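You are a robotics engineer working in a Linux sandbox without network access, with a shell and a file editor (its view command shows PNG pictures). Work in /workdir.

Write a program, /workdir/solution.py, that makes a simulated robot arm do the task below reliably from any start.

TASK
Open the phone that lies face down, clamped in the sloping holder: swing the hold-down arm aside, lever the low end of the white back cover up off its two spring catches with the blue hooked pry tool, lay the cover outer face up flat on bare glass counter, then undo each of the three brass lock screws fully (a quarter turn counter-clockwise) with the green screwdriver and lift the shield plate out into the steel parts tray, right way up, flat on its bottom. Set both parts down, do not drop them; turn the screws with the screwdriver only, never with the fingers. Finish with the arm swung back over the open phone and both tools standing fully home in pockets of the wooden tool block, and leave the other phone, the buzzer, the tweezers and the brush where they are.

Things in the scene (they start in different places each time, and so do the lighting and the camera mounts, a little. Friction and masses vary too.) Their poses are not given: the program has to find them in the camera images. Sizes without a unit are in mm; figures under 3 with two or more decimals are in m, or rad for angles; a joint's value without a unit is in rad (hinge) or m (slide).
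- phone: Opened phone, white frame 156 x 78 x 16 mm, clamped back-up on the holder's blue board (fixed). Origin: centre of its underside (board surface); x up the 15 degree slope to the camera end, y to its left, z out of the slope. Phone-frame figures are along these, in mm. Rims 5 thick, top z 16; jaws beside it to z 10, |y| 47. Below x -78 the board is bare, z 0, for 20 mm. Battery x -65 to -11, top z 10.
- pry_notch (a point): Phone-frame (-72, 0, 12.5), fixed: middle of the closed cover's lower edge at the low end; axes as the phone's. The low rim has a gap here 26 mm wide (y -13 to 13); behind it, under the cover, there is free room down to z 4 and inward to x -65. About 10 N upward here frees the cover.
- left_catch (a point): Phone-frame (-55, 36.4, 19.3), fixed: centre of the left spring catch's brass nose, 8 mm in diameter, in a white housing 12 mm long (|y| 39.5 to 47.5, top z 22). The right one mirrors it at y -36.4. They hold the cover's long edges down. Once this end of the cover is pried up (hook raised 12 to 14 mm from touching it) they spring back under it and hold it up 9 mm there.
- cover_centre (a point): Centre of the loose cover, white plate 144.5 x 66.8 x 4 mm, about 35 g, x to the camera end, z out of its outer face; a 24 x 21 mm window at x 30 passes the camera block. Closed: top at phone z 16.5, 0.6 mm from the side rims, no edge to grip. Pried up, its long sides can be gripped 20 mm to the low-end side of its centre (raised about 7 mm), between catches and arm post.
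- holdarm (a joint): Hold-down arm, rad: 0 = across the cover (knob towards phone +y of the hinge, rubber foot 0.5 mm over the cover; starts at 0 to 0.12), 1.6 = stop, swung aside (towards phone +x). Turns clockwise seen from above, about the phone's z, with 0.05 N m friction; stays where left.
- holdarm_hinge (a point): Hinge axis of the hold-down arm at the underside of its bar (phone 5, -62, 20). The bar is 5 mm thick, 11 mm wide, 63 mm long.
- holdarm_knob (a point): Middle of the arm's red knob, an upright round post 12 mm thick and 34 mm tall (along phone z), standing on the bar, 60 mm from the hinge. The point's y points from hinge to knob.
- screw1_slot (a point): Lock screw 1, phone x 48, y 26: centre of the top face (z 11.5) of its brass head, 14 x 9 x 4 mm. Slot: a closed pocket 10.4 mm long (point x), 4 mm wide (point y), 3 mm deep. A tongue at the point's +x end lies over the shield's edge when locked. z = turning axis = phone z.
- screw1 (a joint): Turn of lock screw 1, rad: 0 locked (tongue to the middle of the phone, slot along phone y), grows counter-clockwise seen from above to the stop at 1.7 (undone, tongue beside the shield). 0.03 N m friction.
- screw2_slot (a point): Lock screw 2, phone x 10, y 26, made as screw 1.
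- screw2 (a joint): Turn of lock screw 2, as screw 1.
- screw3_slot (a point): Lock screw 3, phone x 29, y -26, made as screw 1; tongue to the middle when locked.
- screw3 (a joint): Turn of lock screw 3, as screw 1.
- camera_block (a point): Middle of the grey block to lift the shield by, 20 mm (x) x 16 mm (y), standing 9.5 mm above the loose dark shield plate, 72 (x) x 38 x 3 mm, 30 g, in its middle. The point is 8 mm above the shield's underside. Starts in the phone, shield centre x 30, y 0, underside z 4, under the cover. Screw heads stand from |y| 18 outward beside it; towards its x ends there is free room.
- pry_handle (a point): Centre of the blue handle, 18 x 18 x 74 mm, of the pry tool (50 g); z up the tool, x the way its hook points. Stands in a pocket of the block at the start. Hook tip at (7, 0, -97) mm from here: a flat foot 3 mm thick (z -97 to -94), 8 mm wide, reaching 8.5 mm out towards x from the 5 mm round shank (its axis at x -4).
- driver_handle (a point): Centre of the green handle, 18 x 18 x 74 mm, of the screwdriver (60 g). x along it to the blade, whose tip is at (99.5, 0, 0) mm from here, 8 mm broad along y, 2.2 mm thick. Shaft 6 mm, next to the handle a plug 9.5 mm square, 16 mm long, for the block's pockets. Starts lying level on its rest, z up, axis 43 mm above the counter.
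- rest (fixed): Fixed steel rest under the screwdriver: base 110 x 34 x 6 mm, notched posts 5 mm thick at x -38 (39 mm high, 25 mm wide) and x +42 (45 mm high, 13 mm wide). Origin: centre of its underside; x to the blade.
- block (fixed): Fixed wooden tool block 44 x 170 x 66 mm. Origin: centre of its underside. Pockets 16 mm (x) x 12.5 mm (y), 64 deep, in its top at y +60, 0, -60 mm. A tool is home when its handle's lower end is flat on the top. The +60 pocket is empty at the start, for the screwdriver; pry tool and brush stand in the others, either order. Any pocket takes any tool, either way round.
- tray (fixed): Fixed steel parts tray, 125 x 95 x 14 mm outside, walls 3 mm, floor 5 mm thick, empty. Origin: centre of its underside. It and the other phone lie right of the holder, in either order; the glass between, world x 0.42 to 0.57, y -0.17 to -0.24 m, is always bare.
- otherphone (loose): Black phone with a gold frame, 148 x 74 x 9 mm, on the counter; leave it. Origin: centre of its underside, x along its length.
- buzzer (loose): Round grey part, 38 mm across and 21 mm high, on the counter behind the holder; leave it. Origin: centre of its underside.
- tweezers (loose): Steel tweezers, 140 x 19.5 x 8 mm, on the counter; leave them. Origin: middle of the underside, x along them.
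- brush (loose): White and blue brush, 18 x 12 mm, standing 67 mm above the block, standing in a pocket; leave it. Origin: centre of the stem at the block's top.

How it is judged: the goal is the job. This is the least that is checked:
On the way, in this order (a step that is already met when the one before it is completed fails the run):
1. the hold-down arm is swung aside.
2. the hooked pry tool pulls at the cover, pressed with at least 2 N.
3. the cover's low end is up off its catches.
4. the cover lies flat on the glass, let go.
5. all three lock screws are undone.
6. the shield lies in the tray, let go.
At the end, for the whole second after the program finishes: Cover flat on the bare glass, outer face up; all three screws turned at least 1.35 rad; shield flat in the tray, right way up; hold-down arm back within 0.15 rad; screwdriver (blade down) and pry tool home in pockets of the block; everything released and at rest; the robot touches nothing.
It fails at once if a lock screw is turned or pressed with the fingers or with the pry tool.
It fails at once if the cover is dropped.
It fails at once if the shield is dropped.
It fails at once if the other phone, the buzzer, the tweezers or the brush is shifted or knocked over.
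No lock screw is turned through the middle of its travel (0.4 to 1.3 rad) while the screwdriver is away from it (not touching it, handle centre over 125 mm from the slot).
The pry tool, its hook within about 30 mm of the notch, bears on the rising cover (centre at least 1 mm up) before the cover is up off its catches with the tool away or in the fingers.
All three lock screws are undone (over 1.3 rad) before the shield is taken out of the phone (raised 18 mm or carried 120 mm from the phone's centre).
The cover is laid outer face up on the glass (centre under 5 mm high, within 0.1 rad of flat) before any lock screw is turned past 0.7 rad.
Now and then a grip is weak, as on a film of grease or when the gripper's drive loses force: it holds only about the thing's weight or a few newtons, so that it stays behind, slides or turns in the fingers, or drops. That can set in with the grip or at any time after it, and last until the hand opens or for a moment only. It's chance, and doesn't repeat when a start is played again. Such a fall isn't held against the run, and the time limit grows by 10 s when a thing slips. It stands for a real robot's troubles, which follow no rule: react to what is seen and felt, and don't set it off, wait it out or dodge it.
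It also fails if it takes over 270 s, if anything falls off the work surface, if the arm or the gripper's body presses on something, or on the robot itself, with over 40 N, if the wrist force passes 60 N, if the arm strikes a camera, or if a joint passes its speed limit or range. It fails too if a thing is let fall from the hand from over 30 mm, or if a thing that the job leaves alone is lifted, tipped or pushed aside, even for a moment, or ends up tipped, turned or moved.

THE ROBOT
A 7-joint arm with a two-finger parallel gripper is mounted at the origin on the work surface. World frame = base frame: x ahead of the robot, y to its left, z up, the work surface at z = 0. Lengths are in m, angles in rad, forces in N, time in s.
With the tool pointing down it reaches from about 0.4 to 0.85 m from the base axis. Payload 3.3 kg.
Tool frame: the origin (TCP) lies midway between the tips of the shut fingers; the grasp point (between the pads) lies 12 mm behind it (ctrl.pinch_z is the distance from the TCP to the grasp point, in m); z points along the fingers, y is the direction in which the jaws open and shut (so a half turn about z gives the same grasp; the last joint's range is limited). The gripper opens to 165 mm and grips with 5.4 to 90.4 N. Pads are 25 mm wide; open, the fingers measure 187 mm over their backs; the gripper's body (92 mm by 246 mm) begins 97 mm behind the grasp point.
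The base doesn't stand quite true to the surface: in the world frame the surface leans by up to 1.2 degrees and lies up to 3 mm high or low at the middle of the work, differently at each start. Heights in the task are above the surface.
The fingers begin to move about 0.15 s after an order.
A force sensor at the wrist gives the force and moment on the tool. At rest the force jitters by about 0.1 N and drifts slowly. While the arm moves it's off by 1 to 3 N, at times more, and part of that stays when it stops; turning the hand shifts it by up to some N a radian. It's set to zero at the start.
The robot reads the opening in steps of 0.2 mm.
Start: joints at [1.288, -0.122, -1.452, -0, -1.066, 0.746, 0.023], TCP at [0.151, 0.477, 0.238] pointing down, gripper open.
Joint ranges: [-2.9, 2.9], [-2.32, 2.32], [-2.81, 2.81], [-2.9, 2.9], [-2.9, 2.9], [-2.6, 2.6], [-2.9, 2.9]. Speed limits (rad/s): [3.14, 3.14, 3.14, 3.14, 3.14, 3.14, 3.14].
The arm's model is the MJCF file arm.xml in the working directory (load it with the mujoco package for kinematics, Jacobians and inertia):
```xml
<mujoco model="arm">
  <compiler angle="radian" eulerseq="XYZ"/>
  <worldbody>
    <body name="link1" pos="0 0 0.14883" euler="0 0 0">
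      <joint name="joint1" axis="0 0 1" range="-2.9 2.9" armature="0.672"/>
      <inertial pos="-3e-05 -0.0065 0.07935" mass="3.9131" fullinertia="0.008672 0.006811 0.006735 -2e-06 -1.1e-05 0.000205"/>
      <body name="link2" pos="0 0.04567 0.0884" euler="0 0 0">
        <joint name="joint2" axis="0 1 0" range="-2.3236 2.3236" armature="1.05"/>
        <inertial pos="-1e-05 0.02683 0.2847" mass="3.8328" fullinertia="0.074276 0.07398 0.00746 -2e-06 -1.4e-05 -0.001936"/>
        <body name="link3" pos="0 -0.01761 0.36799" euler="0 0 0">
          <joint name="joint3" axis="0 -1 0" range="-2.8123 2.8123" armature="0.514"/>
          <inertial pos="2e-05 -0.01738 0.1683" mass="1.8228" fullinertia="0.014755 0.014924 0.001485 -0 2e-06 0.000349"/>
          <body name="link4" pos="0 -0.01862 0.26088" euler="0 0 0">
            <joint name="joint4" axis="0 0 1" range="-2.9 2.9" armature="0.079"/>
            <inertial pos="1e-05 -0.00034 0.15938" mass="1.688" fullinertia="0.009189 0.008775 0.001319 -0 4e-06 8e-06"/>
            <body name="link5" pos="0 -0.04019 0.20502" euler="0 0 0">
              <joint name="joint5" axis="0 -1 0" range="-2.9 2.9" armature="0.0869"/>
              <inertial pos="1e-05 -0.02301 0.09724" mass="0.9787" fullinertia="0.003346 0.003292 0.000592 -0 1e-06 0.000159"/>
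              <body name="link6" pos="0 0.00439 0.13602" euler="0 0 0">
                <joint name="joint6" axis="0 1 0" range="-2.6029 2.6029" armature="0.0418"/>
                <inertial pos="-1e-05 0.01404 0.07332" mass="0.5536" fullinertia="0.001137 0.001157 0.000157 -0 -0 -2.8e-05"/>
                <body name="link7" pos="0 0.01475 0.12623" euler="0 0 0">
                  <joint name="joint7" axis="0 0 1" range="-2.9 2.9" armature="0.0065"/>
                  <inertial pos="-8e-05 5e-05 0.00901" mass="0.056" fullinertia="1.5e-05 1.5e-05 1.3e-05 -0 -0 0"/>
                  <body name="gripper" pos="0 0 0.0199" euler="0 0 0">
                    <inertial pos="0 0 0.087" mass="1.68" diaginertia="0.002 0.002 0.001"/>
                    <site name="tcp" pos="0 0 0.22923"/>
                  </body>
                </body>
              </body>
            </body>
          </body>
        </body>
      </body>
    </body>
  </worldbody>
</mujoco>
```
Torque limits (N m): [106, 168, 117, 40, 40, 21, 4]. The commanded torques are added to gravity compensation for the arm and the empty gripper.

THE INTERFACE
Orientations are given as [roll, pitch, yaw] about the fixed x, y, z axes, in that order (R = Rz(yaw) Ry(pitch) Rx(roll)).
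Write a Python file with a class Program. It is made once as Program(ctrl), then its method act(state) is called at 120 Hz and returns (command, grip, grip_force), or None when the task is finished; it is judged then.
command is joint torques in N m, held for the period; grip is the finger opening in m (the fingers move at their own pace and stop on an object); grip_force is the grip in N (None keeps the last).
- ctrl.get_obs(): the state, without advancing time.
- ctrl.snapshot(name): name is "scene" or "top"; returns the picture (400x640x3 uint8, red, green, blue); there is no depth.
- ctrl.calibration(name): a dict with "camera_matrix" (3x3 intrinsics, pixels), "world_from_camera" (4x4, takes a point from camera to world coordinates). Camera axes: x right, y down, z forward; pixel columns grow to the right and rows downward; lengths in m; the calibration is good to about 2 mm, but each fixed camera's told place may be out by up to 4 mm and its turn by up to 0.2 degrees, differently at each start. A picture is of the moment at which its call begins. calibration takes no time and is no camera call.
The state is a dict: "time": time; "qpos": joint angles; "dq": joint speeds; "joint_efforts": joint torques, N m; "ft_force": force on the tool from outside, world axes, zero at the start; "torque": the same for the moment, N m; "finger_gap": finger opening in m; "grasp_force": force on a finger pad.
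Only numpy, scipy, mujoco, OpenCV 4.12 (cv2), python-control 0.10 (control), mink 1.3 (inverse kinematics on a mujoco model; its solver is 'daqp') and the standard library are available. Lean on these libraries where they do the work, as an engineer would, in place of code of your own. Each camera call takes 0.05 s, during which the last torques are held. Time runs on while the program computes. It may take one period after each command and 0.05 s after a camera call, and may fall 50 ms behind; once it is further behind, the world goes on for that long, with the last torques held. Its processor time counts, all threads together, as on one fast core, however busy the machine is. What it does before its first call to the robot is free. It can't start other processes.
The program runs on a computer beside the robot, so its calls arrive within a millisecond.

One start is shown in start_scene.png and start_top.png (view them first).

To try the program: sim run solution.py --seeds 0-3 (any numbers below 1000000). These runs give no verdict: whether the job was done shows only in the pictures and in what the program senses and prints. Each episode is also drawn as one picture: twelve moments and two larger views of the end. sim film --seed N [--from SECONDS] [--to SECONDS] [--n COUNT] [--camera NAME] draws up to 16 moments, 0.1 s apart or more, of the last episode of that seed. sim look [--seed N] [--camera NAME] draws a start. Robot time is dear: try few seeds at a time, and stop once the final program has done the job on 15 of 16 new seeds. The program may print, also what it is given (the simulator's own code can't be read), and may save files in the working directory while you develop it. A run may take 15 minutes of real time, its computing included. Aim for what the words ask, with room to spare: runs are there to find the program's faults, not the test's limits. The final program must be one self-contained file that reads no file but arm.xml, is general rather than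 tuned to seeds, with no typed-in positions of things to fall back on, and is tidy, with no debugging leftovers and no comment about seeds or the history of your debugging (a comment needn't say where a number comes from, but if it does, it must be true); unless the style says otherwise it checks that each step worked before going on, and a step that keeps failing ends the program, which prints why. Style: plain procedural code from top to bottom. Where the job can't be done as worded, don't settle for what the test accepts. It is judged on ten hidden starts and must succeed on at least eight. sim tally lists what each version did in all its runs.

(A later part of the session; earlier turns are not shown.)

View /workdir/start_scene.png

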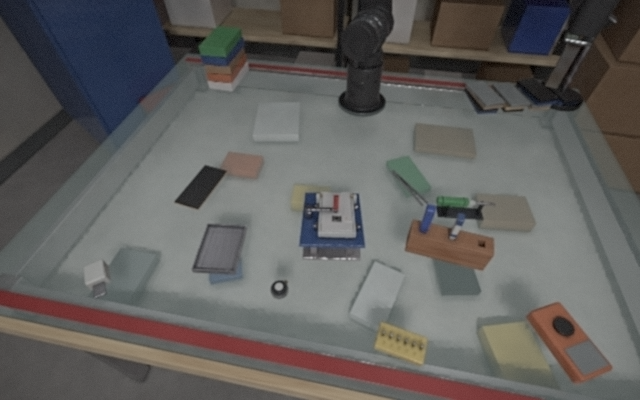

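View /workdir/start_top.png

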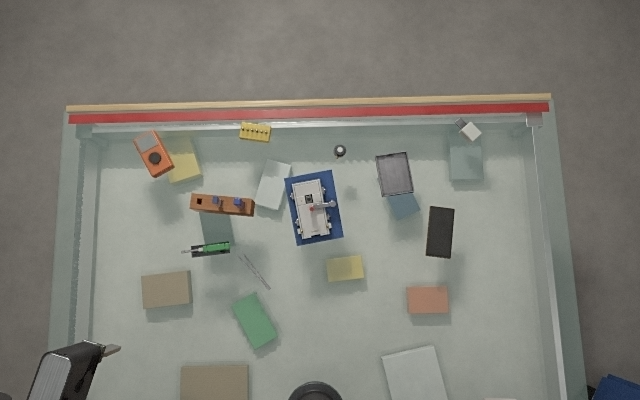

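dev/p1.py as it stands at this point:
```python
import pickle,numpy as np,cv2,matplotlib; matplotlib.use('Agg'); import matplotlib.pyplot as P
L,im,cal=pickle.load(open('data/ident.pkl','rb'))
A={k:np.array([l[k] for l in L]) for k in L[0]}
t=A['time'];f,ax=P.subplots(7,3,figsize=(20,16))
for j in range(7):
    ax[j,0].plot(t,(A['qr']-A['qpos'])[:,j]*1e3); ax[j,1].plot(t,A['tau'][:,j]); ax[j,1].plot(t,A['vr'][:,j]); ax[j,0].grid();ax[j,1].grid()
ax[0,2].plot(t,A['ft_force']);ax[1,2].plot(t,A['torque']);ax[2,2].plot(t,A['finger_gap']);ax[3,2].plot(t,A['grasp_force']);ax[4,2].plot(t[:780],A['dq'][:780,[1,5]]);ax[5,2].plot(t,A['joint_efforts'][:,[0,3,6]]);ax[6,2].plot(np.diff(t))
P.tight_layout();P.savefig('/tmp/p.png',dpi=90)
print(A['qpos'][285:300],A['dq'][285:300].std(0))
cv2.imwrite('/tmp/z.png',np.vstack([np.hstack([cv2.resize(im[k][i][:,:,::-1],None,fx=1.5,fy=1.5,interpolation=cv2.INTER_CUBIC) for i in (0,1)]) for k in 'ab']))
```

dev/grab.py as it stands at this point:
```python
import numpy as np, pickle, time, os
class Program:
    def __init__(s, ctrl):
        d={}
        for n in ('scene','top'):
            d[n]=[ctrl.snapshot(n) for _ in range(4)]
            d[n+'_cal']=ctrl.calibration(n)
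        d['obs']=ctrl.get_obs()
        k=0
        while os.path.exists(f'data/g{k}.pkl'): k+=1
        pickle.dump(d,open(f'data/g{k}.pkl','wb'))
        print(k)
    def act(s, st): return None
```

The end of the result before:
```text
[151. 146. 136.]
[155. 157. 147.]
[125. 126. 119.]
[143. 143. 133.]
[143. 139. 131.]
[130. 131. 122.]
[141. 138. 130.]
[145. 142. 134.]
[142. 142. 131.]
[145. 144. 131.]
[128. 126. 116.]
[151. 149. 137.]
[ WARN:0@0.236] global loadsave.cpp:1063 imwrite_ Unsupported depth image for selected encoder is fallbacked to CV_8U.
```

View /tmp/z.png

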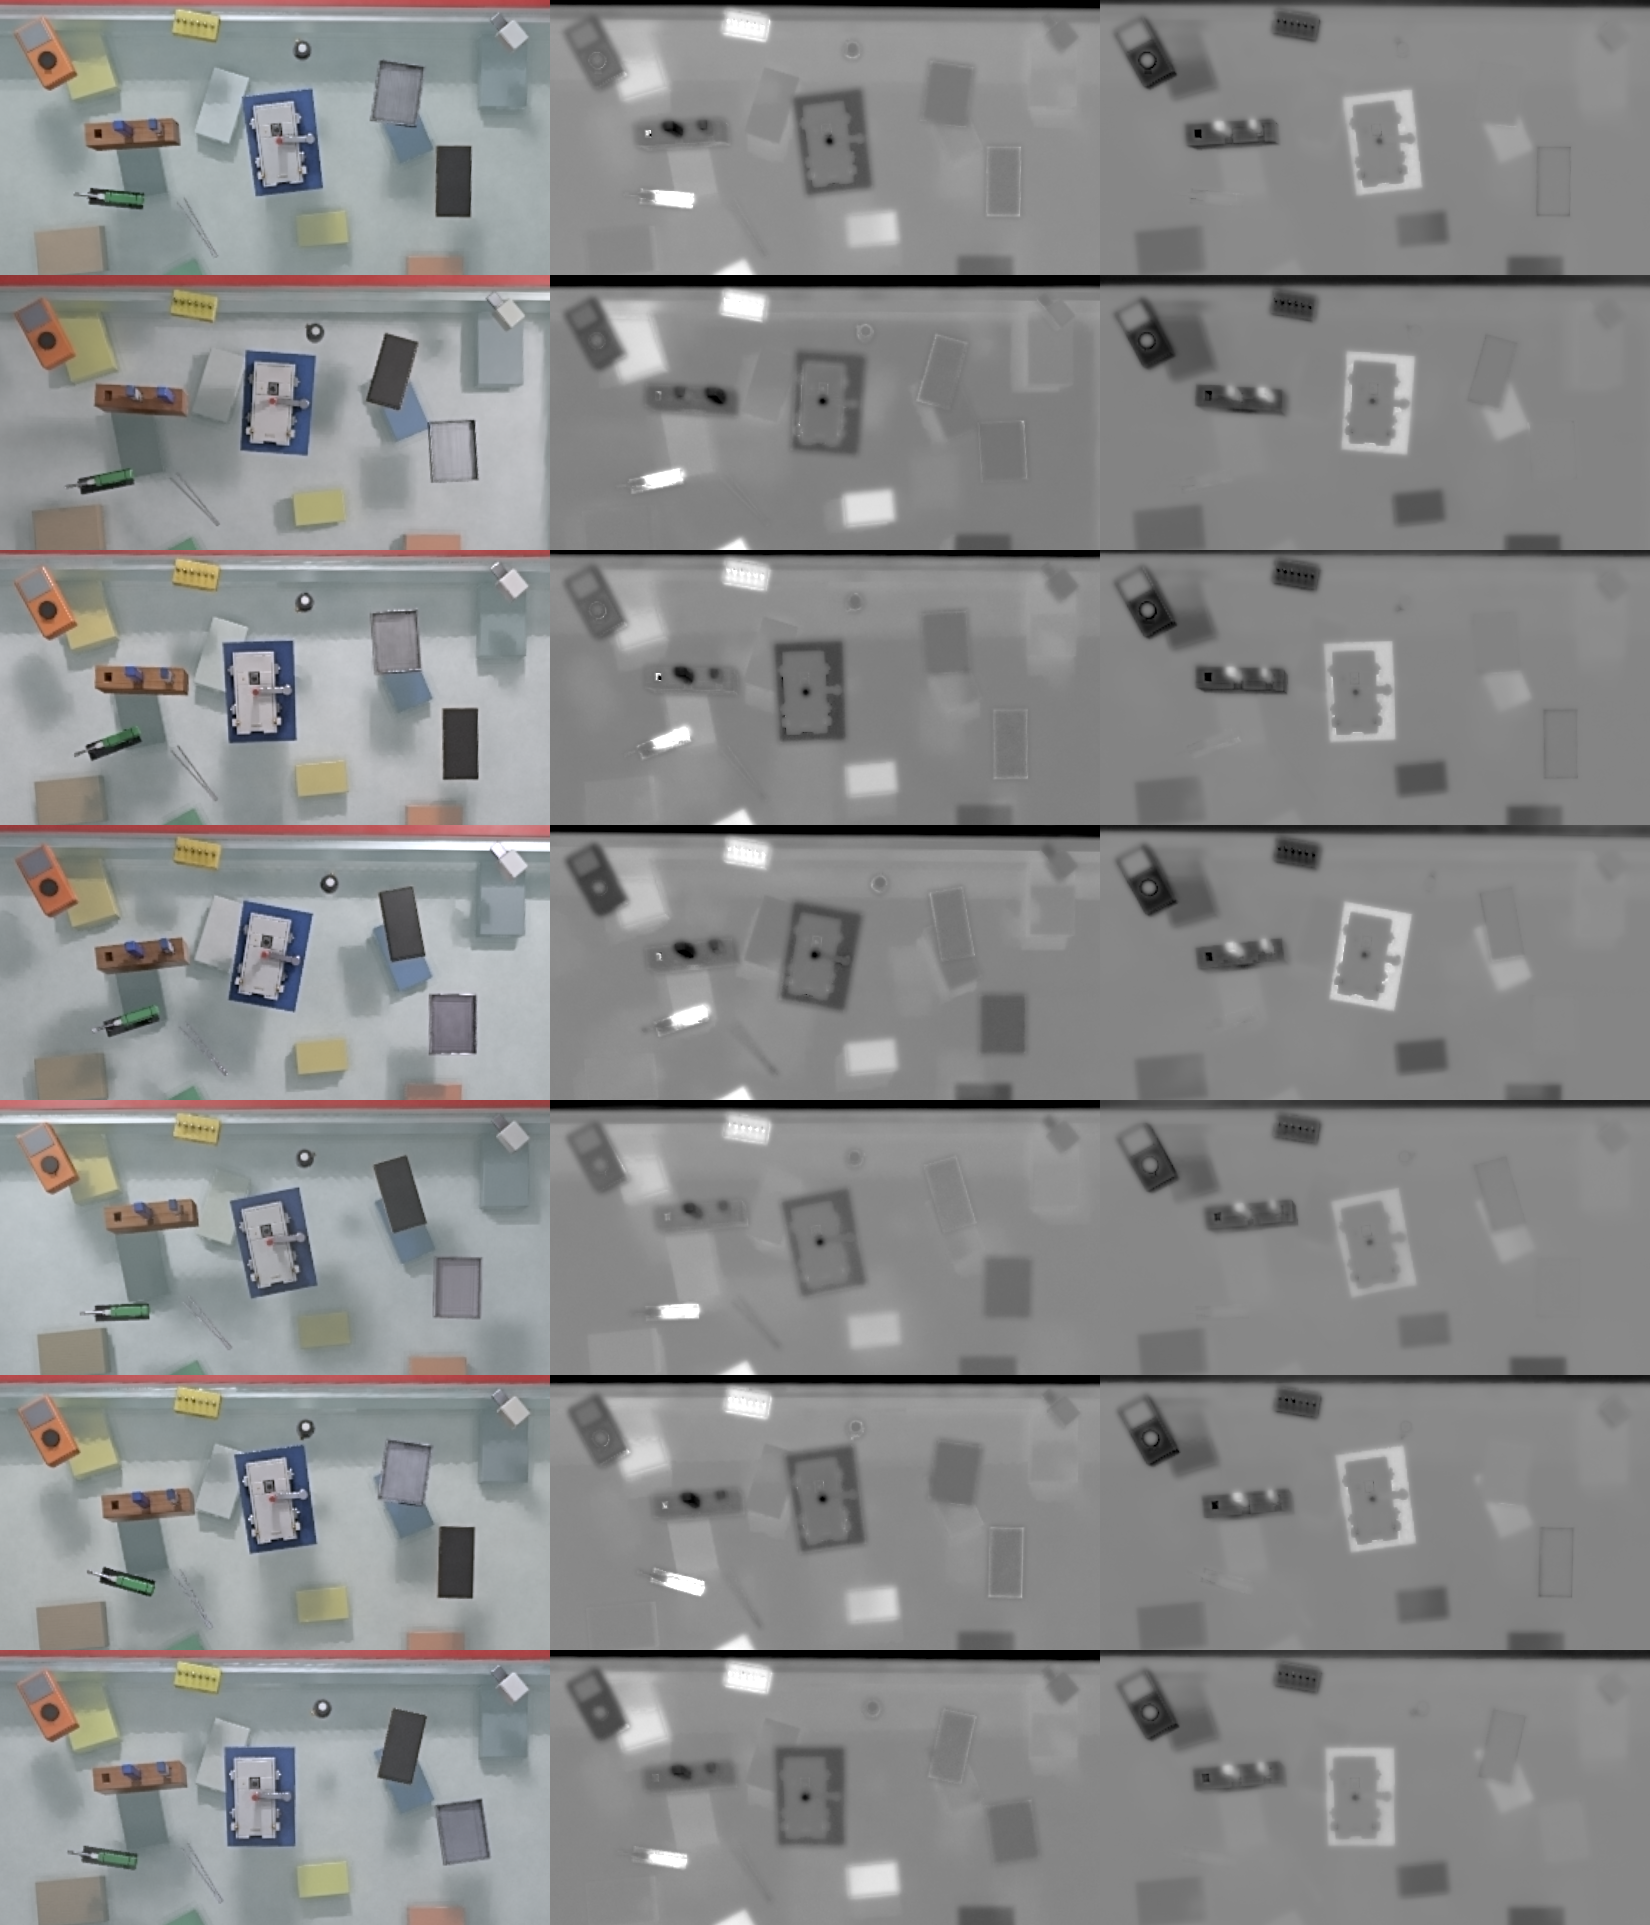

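```bash
cd /workdir; cat > dev/a_core.py <<'E'
"""Opens the clamped phone: hold-down arm, back cover, lock screws, shield plate.

Lengths are in mm and poses are 4x4 matrices, except where the robot's interface needs metres.
Every function that moves the robot is a generator that yields one command per control period.
The cameras give rough poses, touch makes them exact; job() at the bottom lists the steps.
"""
from types import SimpleNamespace

import cv2
import mink
import mujoco
import numpy as np
from scipy.optimize import least_squares
from scipy.spatial.transform import Rotation


class Trouble(Exception):
    """A step did not work."""


# ---------------------------------------------------------------- geometry

X, Y, Z = np.eye(3)


def shift(x=0.0, y=0.0, z=0.0):
    pose = np.eye(4)
    pose[:3, 3] = x, y, z
    return pose


def turn(axis, angle):
    pose = np.eye(4)
    pose[:3, :3] = Rotation.from_rotvec(axis * angle).as_matrix()
    return pose


def placed(frame, points):
    """World coordinates of points given in a frame."""
    return np.asarray(points, float) @ frame[:3, :3].T + frame[:3, 3]


def seen_from(frame, pose):
    return np.linalg.inv(frame) @ pose


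def yaw_of(pose):
    return np.arctan2(pose[1, 0], pose[0, 0])


DOWN = turn(Y, np.pi)


def over(frame, x, y, z, yaw=0.0):
    """Hand pose at a point of a frame, fingers along its -z; at yaw 0 the jaws move along its y."""
    return frame @ shift(x, y, z) @ turn(Z, yaw) @ DOWN


# ---------------------------------------------------------------- arm control

DT = 1 / 120
KP = np.array([2200, 3500, 2200, 500, 550, 280, 25.0])
KD_MOTOR = np.array([70, 100, 55, 9, 10, 5, 0.55])
KD_LINK = np.array([30, 50, 30, 6, 7, 2.5, 0.0])
DRY_FRICTION = np.array([1.75, 4.6, 4.0, 0.55, 0.8, 0.4, 0.04])
WET_FRICTION = np.array([1.7, 2.0, 1.4, 0.7, 0.8, 0.8, 0.25])
INTEGRAL_RATE = 6.0
INTEGRAL_LIMIT = np.array([6, 10, 8, 3, 3, 2, 0.4])
POSTURE = np.array([0, 0.1, -1.4, 0, -1.0, 0.7, 0])

model = mujoco.MjModel.from_xml_path("arm.xml")
data = mujoco.MjData(model)
configuration = mink.Configuration(model)
hand_task = mink.FrameTask("tcp", "site", position_cost=1.0, orientation_cost=0.3)
posture_task = mink.PostureTask(model, cost=1e-3)
joint_limits = [mink.ConfigurationLimit(model, min_distance_from_limits=0.06)]

robot = SimpleNamespace()


def start_robot(ctrl):
    state = ctrl.get_obs()
    vars(robot).update(ctrl=ctrl, state=state, q_ref=state["qpos"].copy(), v_ref=np.zeros(7),
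                       a_ref=np.zeros(7), q_last=state["qpos"].copy(), integral=np.zeros(7),
                       goal=forward(state["qpos"]), opening=165.0, squeeze=20.0, held_width=None,
                       wrench=np.zeros(6), tare=np.zeros(6))


def forward(q):
    data.qpos[:] = q
    mujoco.mj_kinematics(model, data)
    pose = shift(*data.site_xpos[0] * 1000)
    pose[:3, :3] = data.site_xmat[0].reshape(3, 3)
    return pose


def inverse(pose, q, steps, gain=1.0):
    configuration.update(q)
    rotation = mink.SO3.from_matrix(pose[:3, :3])
    hand_task.set_target(mink.SE3.from_rotation_and_translation(rotation, pose[:3, 3] / 1000))
    for _ in range(steps):
        step = mink.solve_ik(configuration, [hand_task, posture_task], 1.0, "daqp", 1e-4, limits=joint_limits)
        configuration.integrate_inplace(step, gain)
    return configuration.q.copy()


def hand():
    return forward(robot.state["qpos"])


def gap():
    return robot.state["finger_gap"] * 1000


def force():
    return (robot.wrench - robot.tare)[:3]


def moment():
    return (robot.wrench - robot.tare)[3:]


def servo(q_ref):
    """One period of joint PID with inertia and friction feed-forward.

    The gears have backlash: qpos follows the links and dq the motors, so both are damped.
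    """
    q, dq = robot.state["qpos"], robot.state["dq"]
    v_ref = (q_ref - robot.q_ref) / DT
    robot.a_ref += 0.5 * (np.clip((v_ref - robot.v_ref) / DT, -8, 8) - robot.a_ref)
    error = robot.q_ref - q
    link_speed = (q - robot.q_last) / DT
    robot.integral = np.clip(robot.integral + INTEGRAL_RATE * KP * error * DT, -INTEGRAL_LIMIT, INTEGRAL_LIMIT)
    data.qpos[:] = q
    mujoco.mj_forward(model, data)
    torque = np.zeros(7)
    mujoco.mj_mulM(model, data, torque, robot.a_ref)
    torque += KP * error + robot.integral + KD_MOTOR * (v_ref - dq) + KD_LINK * (robot.v_ref - link_speed)
    torque += 0.85 * DRY_FRICTION * np.tanh((v_ref + 5 * error) / 0.003) + WET_FRICTION * v_ref
    robot.q_ref, robot.v_ref, robot.q_last = q_ref, v_ref, q.copy()
    yield torque, robot.opening / 1000, robot.squeeze
    robot.wrench += 0.3 * (np.r_[robot.state["ft_force"], robot.state["torque"]] - robot.wrench)


def track(pose):
    robot.goal = pose
    yield from servo(inverse(pose, robot.q_ref, 1))
E
cat > dev/loc.py <<'E'
import numpy as np, mujoco, re, sys
def build(fs=1.0,ls=.2):
    x=open('arm.xml').read(); F=np.array([1.75,4.6,4.0,.55,.8,.4,.04]); B=[1.7,2,1.4,.7,.8,.8,.25]
    for j in range(7):
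        x=re.sub(rf'<joint name="joint{j+1}" axis="([^"]*)"([^/]*)/>',lambda m:f'<joint name="joint{j+1}" axis="{m[1]}"{m[2]} frictionloss="{F[j]*fs}" damping="{B[j]}" solimpfriction="0.99 0.999 0.001" solreffriction="0.004 1"/><joint axis="{m[1]}" range="-0.002 0.002" armature="0.001" frictionloss="{F[j]*ls}" solreflimit="0.004 1" solimplimit="0.99 0.999 0.001" solimpfriction="0.99 0.999 0.001" solreffriction="0.004 1"/>',x)
    x=x.replace('<worldbody>','<option timestep="0.00104166667" integrator="implicitfast"/><worldbody>')
    return mujoco.MjModel.from_xml_string(x)
class Sim:
    pinch_z=.0115
    def __init__(s,q,**k):
        s.m=build(**k);s.d=mujoco.MjData(s.m);s.d.qpos[::2]=q;s.g=mujoco.MjData(s.m);mujoco.mj_forward(s.m,s.d)
    def get_obs(s):
        d=s.d;return dict(time=d.time,qpos=d.qpos[::2]+d.qpos[1::2]+3e-6*np.random.randn(7),dq=d.qvel[::2]+1.5e-3*np.random.randn(7),ft_force=np.zeros(3),torque=np.zeros(3),finger_gap=.1,grasp_force=0)
    def step(s,tau):
        s.g.qpos[:]=s.d.qpos;mujoco.mj_forward(s.m,s.g)
        s.d.qfrc_applied[::2]=tau+s.g.qfrc_bias[::2]
        for _ in range(8): mujoco.mj_step(s.m,s.d)
if __name__=='__main__':
    import matplotlib; matplotlib.use('Agg'); import matplotlib.pyplot as P, time
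    exec(open('dev/a_core.py').read())
    posture_task.set_target(POSTURE)
    f,ax=P.subplots(4,3,figsize=(20,14))
    for c,(fs,ls) in enumerate([(1,.2),(.7,.1),(1.3,.3)]):
        F=shift(570,-30,80)@turn(Y,-.26*(c!=2))
        q=inverse(over(F,0,0,100),POSTURE,100,.5);S=Sim(q,fs=fs,ls=ls);start_robot(S)
        def seq():
            p=np.array([0,0,100.,0])
            for tg,T in [((0,0,100,0),.5),((50,150,100,0),1.),((50,150,100,0),.5),((0,0,20,0),1.),((0,0,20,0),.5),((0,0,10,0),1),((0,5,10,0),.7),((0,-5,10,0),1),((5,-5,10,0),.7),((0,-5,10,0),.7),((0,-5,10,1.9),2),((0,-5,10,1.9),1)]:
                tg=np.array(tg,float);n=int(T*120)
                for i in range(1,n+1):
                    u=i/n;yield from track(over(F,*(p+(tg-p)*(10*u**3-15*u**4+6*u**5))))
                p=tg
        E=[];TT=[];A=[];t0=time.time()
        for tau,_,_ in seq():
            S.step(tau);robot.state=S.get_obs();h=hand();E.append(h[:3,3]-robot.goal[:3,3]);TT.append(tau);A.append(Rotation.from_matrix(h[:3,:3]@robot.goal[:3,:3].T).as_rotvec()*1e3)
        print((time.time()-t0)/len(E))
        t=np.arange(len(E))/120;TT=np.array(TT)
        ax[0,c].plot(t,E);ax[0,c].grid();ax[1,c].plot(t,A);ax[2,c].plot(t,TT[:,:3]);ax[3,c].plot(t,TT[:,3:])
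    P.tight_layout();P.savefig('/tmp/p.png',dpi=85)
E
python dev/loc.py
```

View /tmp/p.png

```text
0.00036692862990517287
0.00037040406802915177
0.000367779589299136
```

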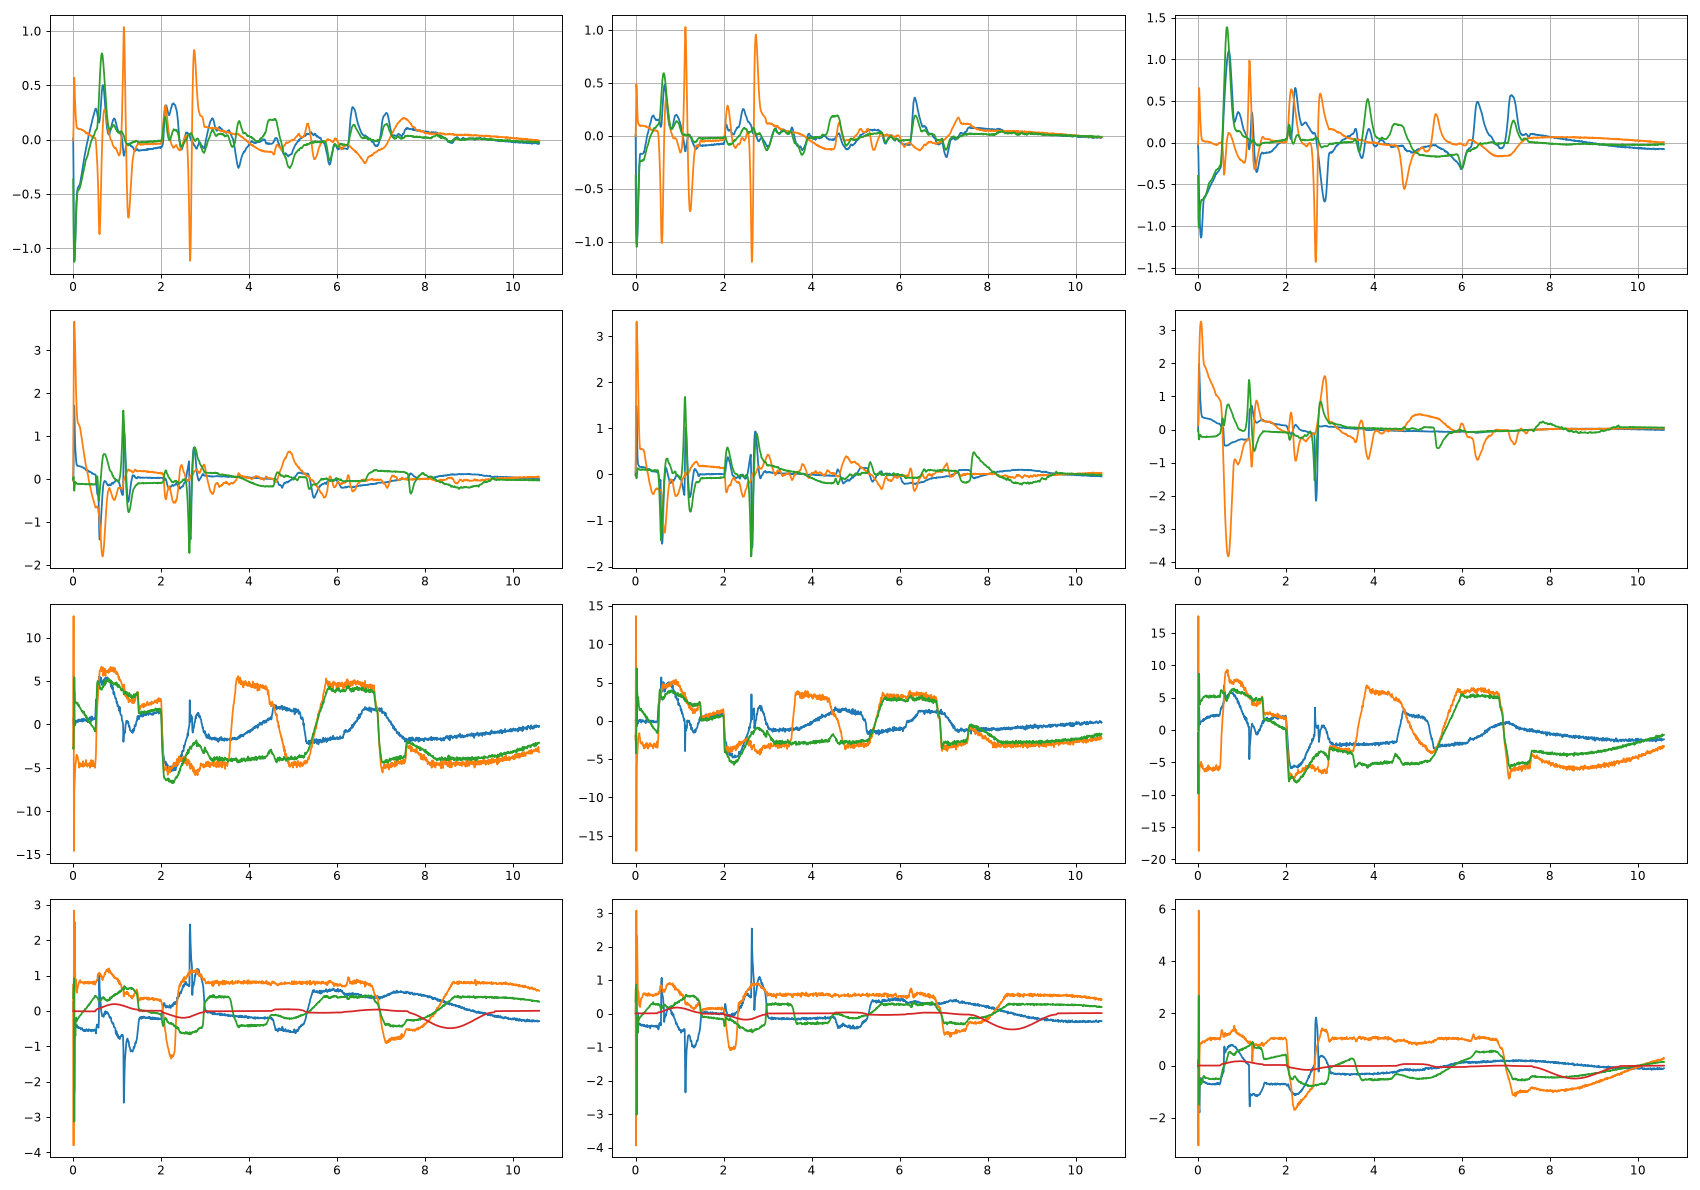

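```bash
cd /workdir; cat > dev/b_vision.py <<'E'


# ---------------------------------------------------------------- vision

MAP_STEP = 2.0
MAP_X = np.arange(280, 830, MAP_STEP)
MAP_Y = np.arange(-560, 560, MAP_STEP)
SLOPE = np.radians(15)
BOARD_SIZE = (196.0, 136.0)
BOARD_MIDDLE = (0.0, -11.0)
BOARD_HEIGHT = 60.0


def photograph(name, frames=1):
    """A view: the picture, scaled so that the counter is grey at level 1, with its calibration."""
    calibration = robot.ctrl.calibration(name)
    camera = calibration["world_from_camera"].copy()
    camera[:3, 3] *= 1000
    picture = np.mean([robot.ctrl.snapshot(name) for _ in range(frames)], axis=0, dtype=np.float32)
    view = SimpleNamespace(picture=picture, camera=camera, matrix=calibration["camera_matrix"])
    counter = np.stack(np.meshgrid(MAP_X[::8], MAP_Y[::8], [0.0]), axis=-1).reshape(-1, 3)
    view.picture = picture / np.median(colours(view, counter), axis=0)
    return view


def project(view, points):
    local = placed(np.linalg.inv(view.camera), points) @ view.matrix.T
    return local[..., :2] / local[..., 2:]


def sample(picture, pixels):
    grid = np.asarray(pixels, np.float32).reshape(-1, pixels.shape[-2], 2)
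    values = cv2.remap(picture, grid, None, cv2.INTER_LINEAR, borderMode=cv2.BORDER_REPLICATE)
    return values.reshape(pixels.shape[:-1] + picture.shape[2:])


def colours(view, points):
    return sample(view.picture, project(view, points))


def plan_view(view, frame, xs=MAP_X, ys=MAP_Y):
    """The picture redrawn on the xy plane of a frame; rows follow xs and columns ys."""
    grid = np.stack(np.meshgrid(xs, ys, [0.0], indexing="ij"), axis=-1)[:, :, 0]
    return colours(view, placed(frame, grid))


def excess(rgb, channel, other):
    return np.log((rgb[..., channel] + 0.05) / (rgb[..., other] + 0.05))


def is_blue(rgb):
    return excess(rgb, 2, 0) > 0.36


def is_wood(rgb):
    return excess(rgb, 0, 2) > 0.35


def is_green(rgb):
    return np.minimum(excess(rgb, 1, 0), excess(rgb, 1, 2)) > 0.28


def is_red(rgb):
    return excess(rgb, 0, 1) > 0.3


def find_patch(view, plane, colour, size, name, slack=30.0):
    """Frame, x along the long side, of the patch of a colour on a plane that best matches a size."""
    mask = colour(plan_view(view, plane)).astype(np.uint8)
    mask = cv2.morphologyEx(mask, cv2.MORPH_CLOSE, np.ones((5, 5), np.uint8))
    best, best_misfit = None, slack
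    for contour in cv2.findContours(mask, cv2.RETR_EXTERNAL, cv2.CHAIN_APPROX_SIMPLE)[0]:
        corners = cv2.boxPoints(cv2.minAreaRect(contour))[:, ::-1] * MAP_STEP + (MAP_X[0], MAP_Y[0])
        short, long = sorted([corners[1] - corners[0], corners[2] - corners[1]], key=np.linalg.norm)
        misfit = np.hypot(np.linalg.norm(long) - size[0], np.linalg.norm(short) - size[1])
        if misfit < best_misfit:
            best, best_misfit = plane @ shift(*corners.mean(axis=0)) @ turn(Z, np.arctan2(long[1], long[0])), misfit
    if best is None:
        raise Trouble(f"cannot see the {name}")
    return best


def box_corners(size, middle=(0, 0, 0)):
    signs = np.array([(x, y, z) for x in (-1, 1) for y in (-1, 1) for z in (-1, 1)])
    return signs * np.array(size) / 2 + middle


def outline_edges(view, frame, corners, reach):
    """Points on the outline of a convex body, and the brightness edges nearest to them in the picture."""
    pixels = project(view, placed(frame, corners))
    hull = cv2.convexHull(pixels.astype(np.float32), returnPoints=False).ravel()
    points, normals = [], []
    for a, b in zip(hull, np.roll(hull, 1)):
        side = pixels[b] - pixels[a]
        length = np.linalg.norm(side)
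        for along in np.arange(2, length - 2):
            points.append(corners[a] + (corners[b] - corners[a]) * along / length)
            normals.append((-side[1] / length, side[0] / length))
    points, normals = np.array(points), np.array(normals)
    start = project(view, placed(frame, points))
    offsets = np.arange(-reach, reach + 0.01, 0.1)
    across = start[:, None] + normals[:, None] * offsets[:, None]
    brightness = view.picture @ np.float32([0.3, 0.59, 0.11])
    step = np.abs(sample(brightness, across + 0.7 * normals[:, None]) - sample(brightness, across - 0.7 * normals[:, None]))
    weight = np.maximum(step - 0.6 * step.max(axis=1, keepdims=True), 0) + 1e-9
    edges = start + normals * (weight @ offsets / weight.sum(axis=1))[:, None]
    return points, normals, edges


def fit_outline(view, base, corners, reaches=(3.0, 1.5, 1.5)):
    """Slides and turns a frame in its own plane until a body's outline lies on the picture's edges."""
    for reach in reaches:
        points, normals, edges = outline_edges(view, base, corners, reach)

        def misfit(p):
            moved = placed(base @ shift(p[0], p[1]) @ turn(Z, p[2] / 100), points)
            return np.sum((project(view, moved) - edges) * normals, axis=1)

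        p = least_squares(misfit, np.zeros(3), loss="soft_l1", f_scale=0.25).x
        base = base @ shift(p[0], p[1]) @ turn(Z, p[2] / 100)
    return base


def share(view, frame, colour, xs, ys, zs):
    """The part of a grid of points in a frame at which the picture has a colour."""
    grid = np.stack(np.meshgrid(xs, ys, zs), axis=-1).reshape(-1, 3)
    return colour(colours(view, placed(frame, grid))).mean()


def find_phone(top, surface):
    level = find_patch(top, surface @ shift(z=BOARD_HEIGHT), is_blue, (190, 136), "phone holder")
    xs, ys = np.arange(-70, 71, 5), np.arange(45, 60, 3)
    if share(top, level, is_blue, xs, ys, [0]) > share(top, level, is_blue, xs, -ys, [0]):
        level = level @ turn(Z, np.pi)
    tilt = turn(Y, -SLOPE)
    board = placed(tilt, box_corners((*BOARD_SIZE, 0)))
    return fit_outline(top, level, board) @ tilt @ shift(-BOARD_MIDDLE[0], -BOARD_MIDDLE[1])


def find_block(top, surface):
    """Frame in the middle of the block's top, its x pointing away from the robot."""
    block = find_patch(top, surface @ shift(z=45), is_wood, (178, 52), "tool block") @ turn(Z, np.pi / 2)
    if block[0, 0] < 0:
        block = block @ turn(Z, np.pi)
    return fit_outline(top, block @ shift(z=21), box_corners((44, 170, 66), (0, 0, -33)))


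def find_pry_pocket(scene, block):
    """The pry tool is blue just above the block, where the brush is white."""
    def blueness(y):
        return share(scene, block, is_blue, [0], y + np.arange(-12, 13, 2), np.arange(12, 32, 3))

    return max((-60.0, 0.0), key=blueness)


def find_tray(top, surface):
    """Best match of the tray's rim among the edges in the picture, as a frame on the tray's floor."""
    rim = surface @ shift(z=12)
    ys = MAP_Y[MAP_Y < -100]
    plan = plan_view(top, rim, ys=ys)
    grey = plan.mean(axis=2)
    unlikely = cv2.blur(((grey < 0.4) | (np.abs(excess(plan, 0, 2)) > 0.15)).astype(np.float32), (31, 31))
    pivot = (len(ys) / 2, len(MAP_X) / 2)
    half_long, half_wide = round(122 / 2 / MAP_STEP), round(92 / 2 / MAP_STEP)
    best_score, best = 0.0, None
    for angle in range(-90, 90, 3):
        spin = cv2.getRotationMatrix2D(pivot, angle, 1.0)
        spin[:, 2] += 180 - np.array(pivot)
        spun, veto = (cv2.warpAffine(a, spin, (360, 360), borderMode=cv2.BORDER_REPLICATE) for a in (grey, unlikely))
        sides = cv2.blur(np.minimum(np.abs(cv2.Sobel(spun, -1, 1, 0)), 1), (3, 2 * half_long - 5))
        ends = cv2.blur(np.minimum(np.abs(cv2.Sobel(spun, -1, 0, 1)), 1), (2 * half_wide - 5, 3))
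        score = np.roll(sides, half_wide, 1) * np.roll(sides, -half_wide, 1)
        score *= np.roll(ends, half_long, 0) * np.roll(ends, -half_long, 0) * (veto < 0.3)
        _, peak, _, spot = cv2.minMaxLoc(score)
        if peak > best_score:
            column, row = cv2.invertAffineTransform(spin) @ (*spot, 1)
            best_score = peak
            best = shift(MAP_X[0] + row * MAP_STEP, ys[0] + column * MAP_STEP) @ turn(Z, -np.radians(angle))
    if best_score < 0.15 ** 4:
        raise Trouble("cannot see the tray")
    robot.dbg = best_score ** .25
    return surface @ best @ shift(z=5)


def find_lying_tool(top, surface, colour, height, name):
    """Frame in the middle of a lying tool's handle, x towards its tip and z up."""
    tool = find_patch(top, surface @ shift(z=height), colour, (74, 20), name, slack=18.0)
    xs, ys = np.arange(-50, 51, 1.0), np.arange(-20, 21, 1.0)
    mask = colour(plan_view(top, tool, xs, ys)).astype(np.uint8)
    m = cv2.moments(mask, True)
    lean = 0.5 * np.arctan2(2 * m["mu11"], m["mu02"] - m["mu20"])
    tool = tool @ shift(xs[0] + m["m01"] / m["m00"], ys[0] + m["m10"] / m["m00"]) @ turn(Z, lean)

    def shaft_contrast(frame):
        profile = plan_view(top, frame, np.arange(58, 92, 2.0), np.arange(-10, 11, 2.0)).mean(axis=2)
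        return np.abs(np.diff(profile, axis=1)).mean()

    return max((tool, tool @ turn(Z, np.pi)), key=shaft_contrast)


def find_arm_angle(top, phone):
    """Angle of the hold-down arm, from its red knob."""
    angles = np.arange(-0.3, 1.9, 0.02)
    dots = np.arange(-6, 7, 2)
    seen = np.array([share(top, knob_frame(phone, a), is_red, dots, dots, [45, 58]) for a in angles])
    if seen.max() < 0.2:
        raise Trouble("cannot see the hold-down arm's knob")
    return np.average(angles, weights=np.maximum(seen - seen.max() / 2, 0))


def knob_frame(phone, angle):
    """Frame on the board under the knob, y pointing away from the hinge."""
    return phone @ shift(5, -62) @ turn(Z, -angle) @ shift(y=60)
E
cat > dev/vt.py <<'E'
import pickle,time,glob
exec(open('dev/a_core.py').read());exec(open('dev/b_vision.py').read())
class C:
    def __init__(s,d): s.d=d;s.i=0
    def calibration(s,n): return s.d[n+'_cal']
    def snapshot(s,n): s.i+=1; return s.d[n][s.i%4]
def draw(view,items,box,k=4):
    im=cv2.resize(np.clip(view.picture[box[1]:box[3],box[0]:box[2],::-1]*150,0,255).astype(np.uint8),None,fx=k,fy=k,interpolation=cv2.INTER_CUBIC)
    for F,c in items:
        p=(project(view,placed(F,c))-box[:2]+.5)*k-.5
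        cv2.polylines(im,[(cv2.convexHull(p.astype(np.float32))*16).astype(np.int32)],True,(0,0,255),1,cv2.LINE_AA,4)
    return im
if __name__=='__main__':
  ims=[];I=np.eye(4);np.set_printoptions(precision=2,suppress=True,linewidth=200)
  for k in range(12):
    robot.ctrl=C(pickle.load(open(f'data/g{k}.pkl','rb')));top=photograph('top',4);sc=photograph('scene',4)
    t=time.time();ph=find_phone(top,I);bl=find_block(top,I);t1=time.time();tr=find_tray(top,I);t2=time.time();dr=find_lying_tool(top,I,is_green,45,'d')
    f=lambda F:np.r_[F[:2,3],yaw_of(F)]
    print(k,f(ph),f(bl),f(tr),f(dr),find_pry_pocket(sc,bl),round(find_arm_angle(top,ph),2),round(robot.dbg,2),round(t1-t,2),round(t2-t1,2))
    # free board fit with both cameras
    P=ph@shift(*BOARD_MIDDLE);cs=box_corners((*BOARD_SIZE,0))
    pts,n,e=outline_edges(top,P,cs,2.5)
    pts2,n2,e2=outline_edges(top,ph,box_corners((156,78,0),(0,0,16)),2.5)
    g=lambda p:P@shift(p[0],p[1])@turn(Z,p[2]/100)
    r=least_squares(lambda p:np.sum((project(top,placed(g(p),pts*[p[3],p[4],1]))-e)*n,1),[0,0,0,1,1],loss='soft_l1',f_scale=.2)
    g2=lambda p:ph@shift(p[0],p[1])@turn(Z,p[2]/100)
    r2=least_squares(lambda p:np.sum((project(top,placed(g2(p),pts2*[p[3],p[4],1]))-e2)*n2,1),[0,0,0,1,1],loss='soft_l1',f_scale=.2)
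    print('    board',r.x[3:]*BOARD_SIZE,'phone',r2.x[:3],r2.x[3:]*(156,78),np.median(abs(r.fun)).round(2))
    it=[(P,cs),(ph,box_corners((156,78,0),(0,0,16))),(bl,box_corners((44,170,66),(0,0,-33))),(tr,box_corners((125,95,0),(0,0,9))),(dr,box_corners((74,18,18))),(dr,box_corners((62,1,1),(68,0,0)))]
    if k<6: ims.append(np.hstack([draw(top,it,(150,140,470,280),3),draw(sc,it,(190,150,510,290),3)]))
  cv2.imwrite('/tmp/z.png',np.vstack(ims))
E
python dev/vt.py
```

View /tmp/z.png

```text
0 [557.67  -5.77   0.12] [580.61 282.48   0.07] [ 669.1  -248.85   -0.16] [453.96 296.72   1.32] 0.0 0.11 0.64 0.05 0.12
    board [193.77 134.7 ] phone [ 1.1  -1.17 -0.56] [156.13  78.79] 0.11
Traceback (most recent call last):
  File "/workdir/dev/vt.py", line 17, in <module>
    t=time.time();ph=find_phone(top,I);bl=find_block(top,I);t1=time.time();tr=find_tray(top,I);t2=time.time();dr=find_lying_tool(top,I,is_green,45,'d')
                                                                                                                 ~~~~~~~~~~~~~~~^^^^^^^^^^^^^^^^^^^^^^^
  File "<string>", line 187, in find_lying_tool
  File "<string>", line 79, in find_patch
Trouble: cannot see the d
```

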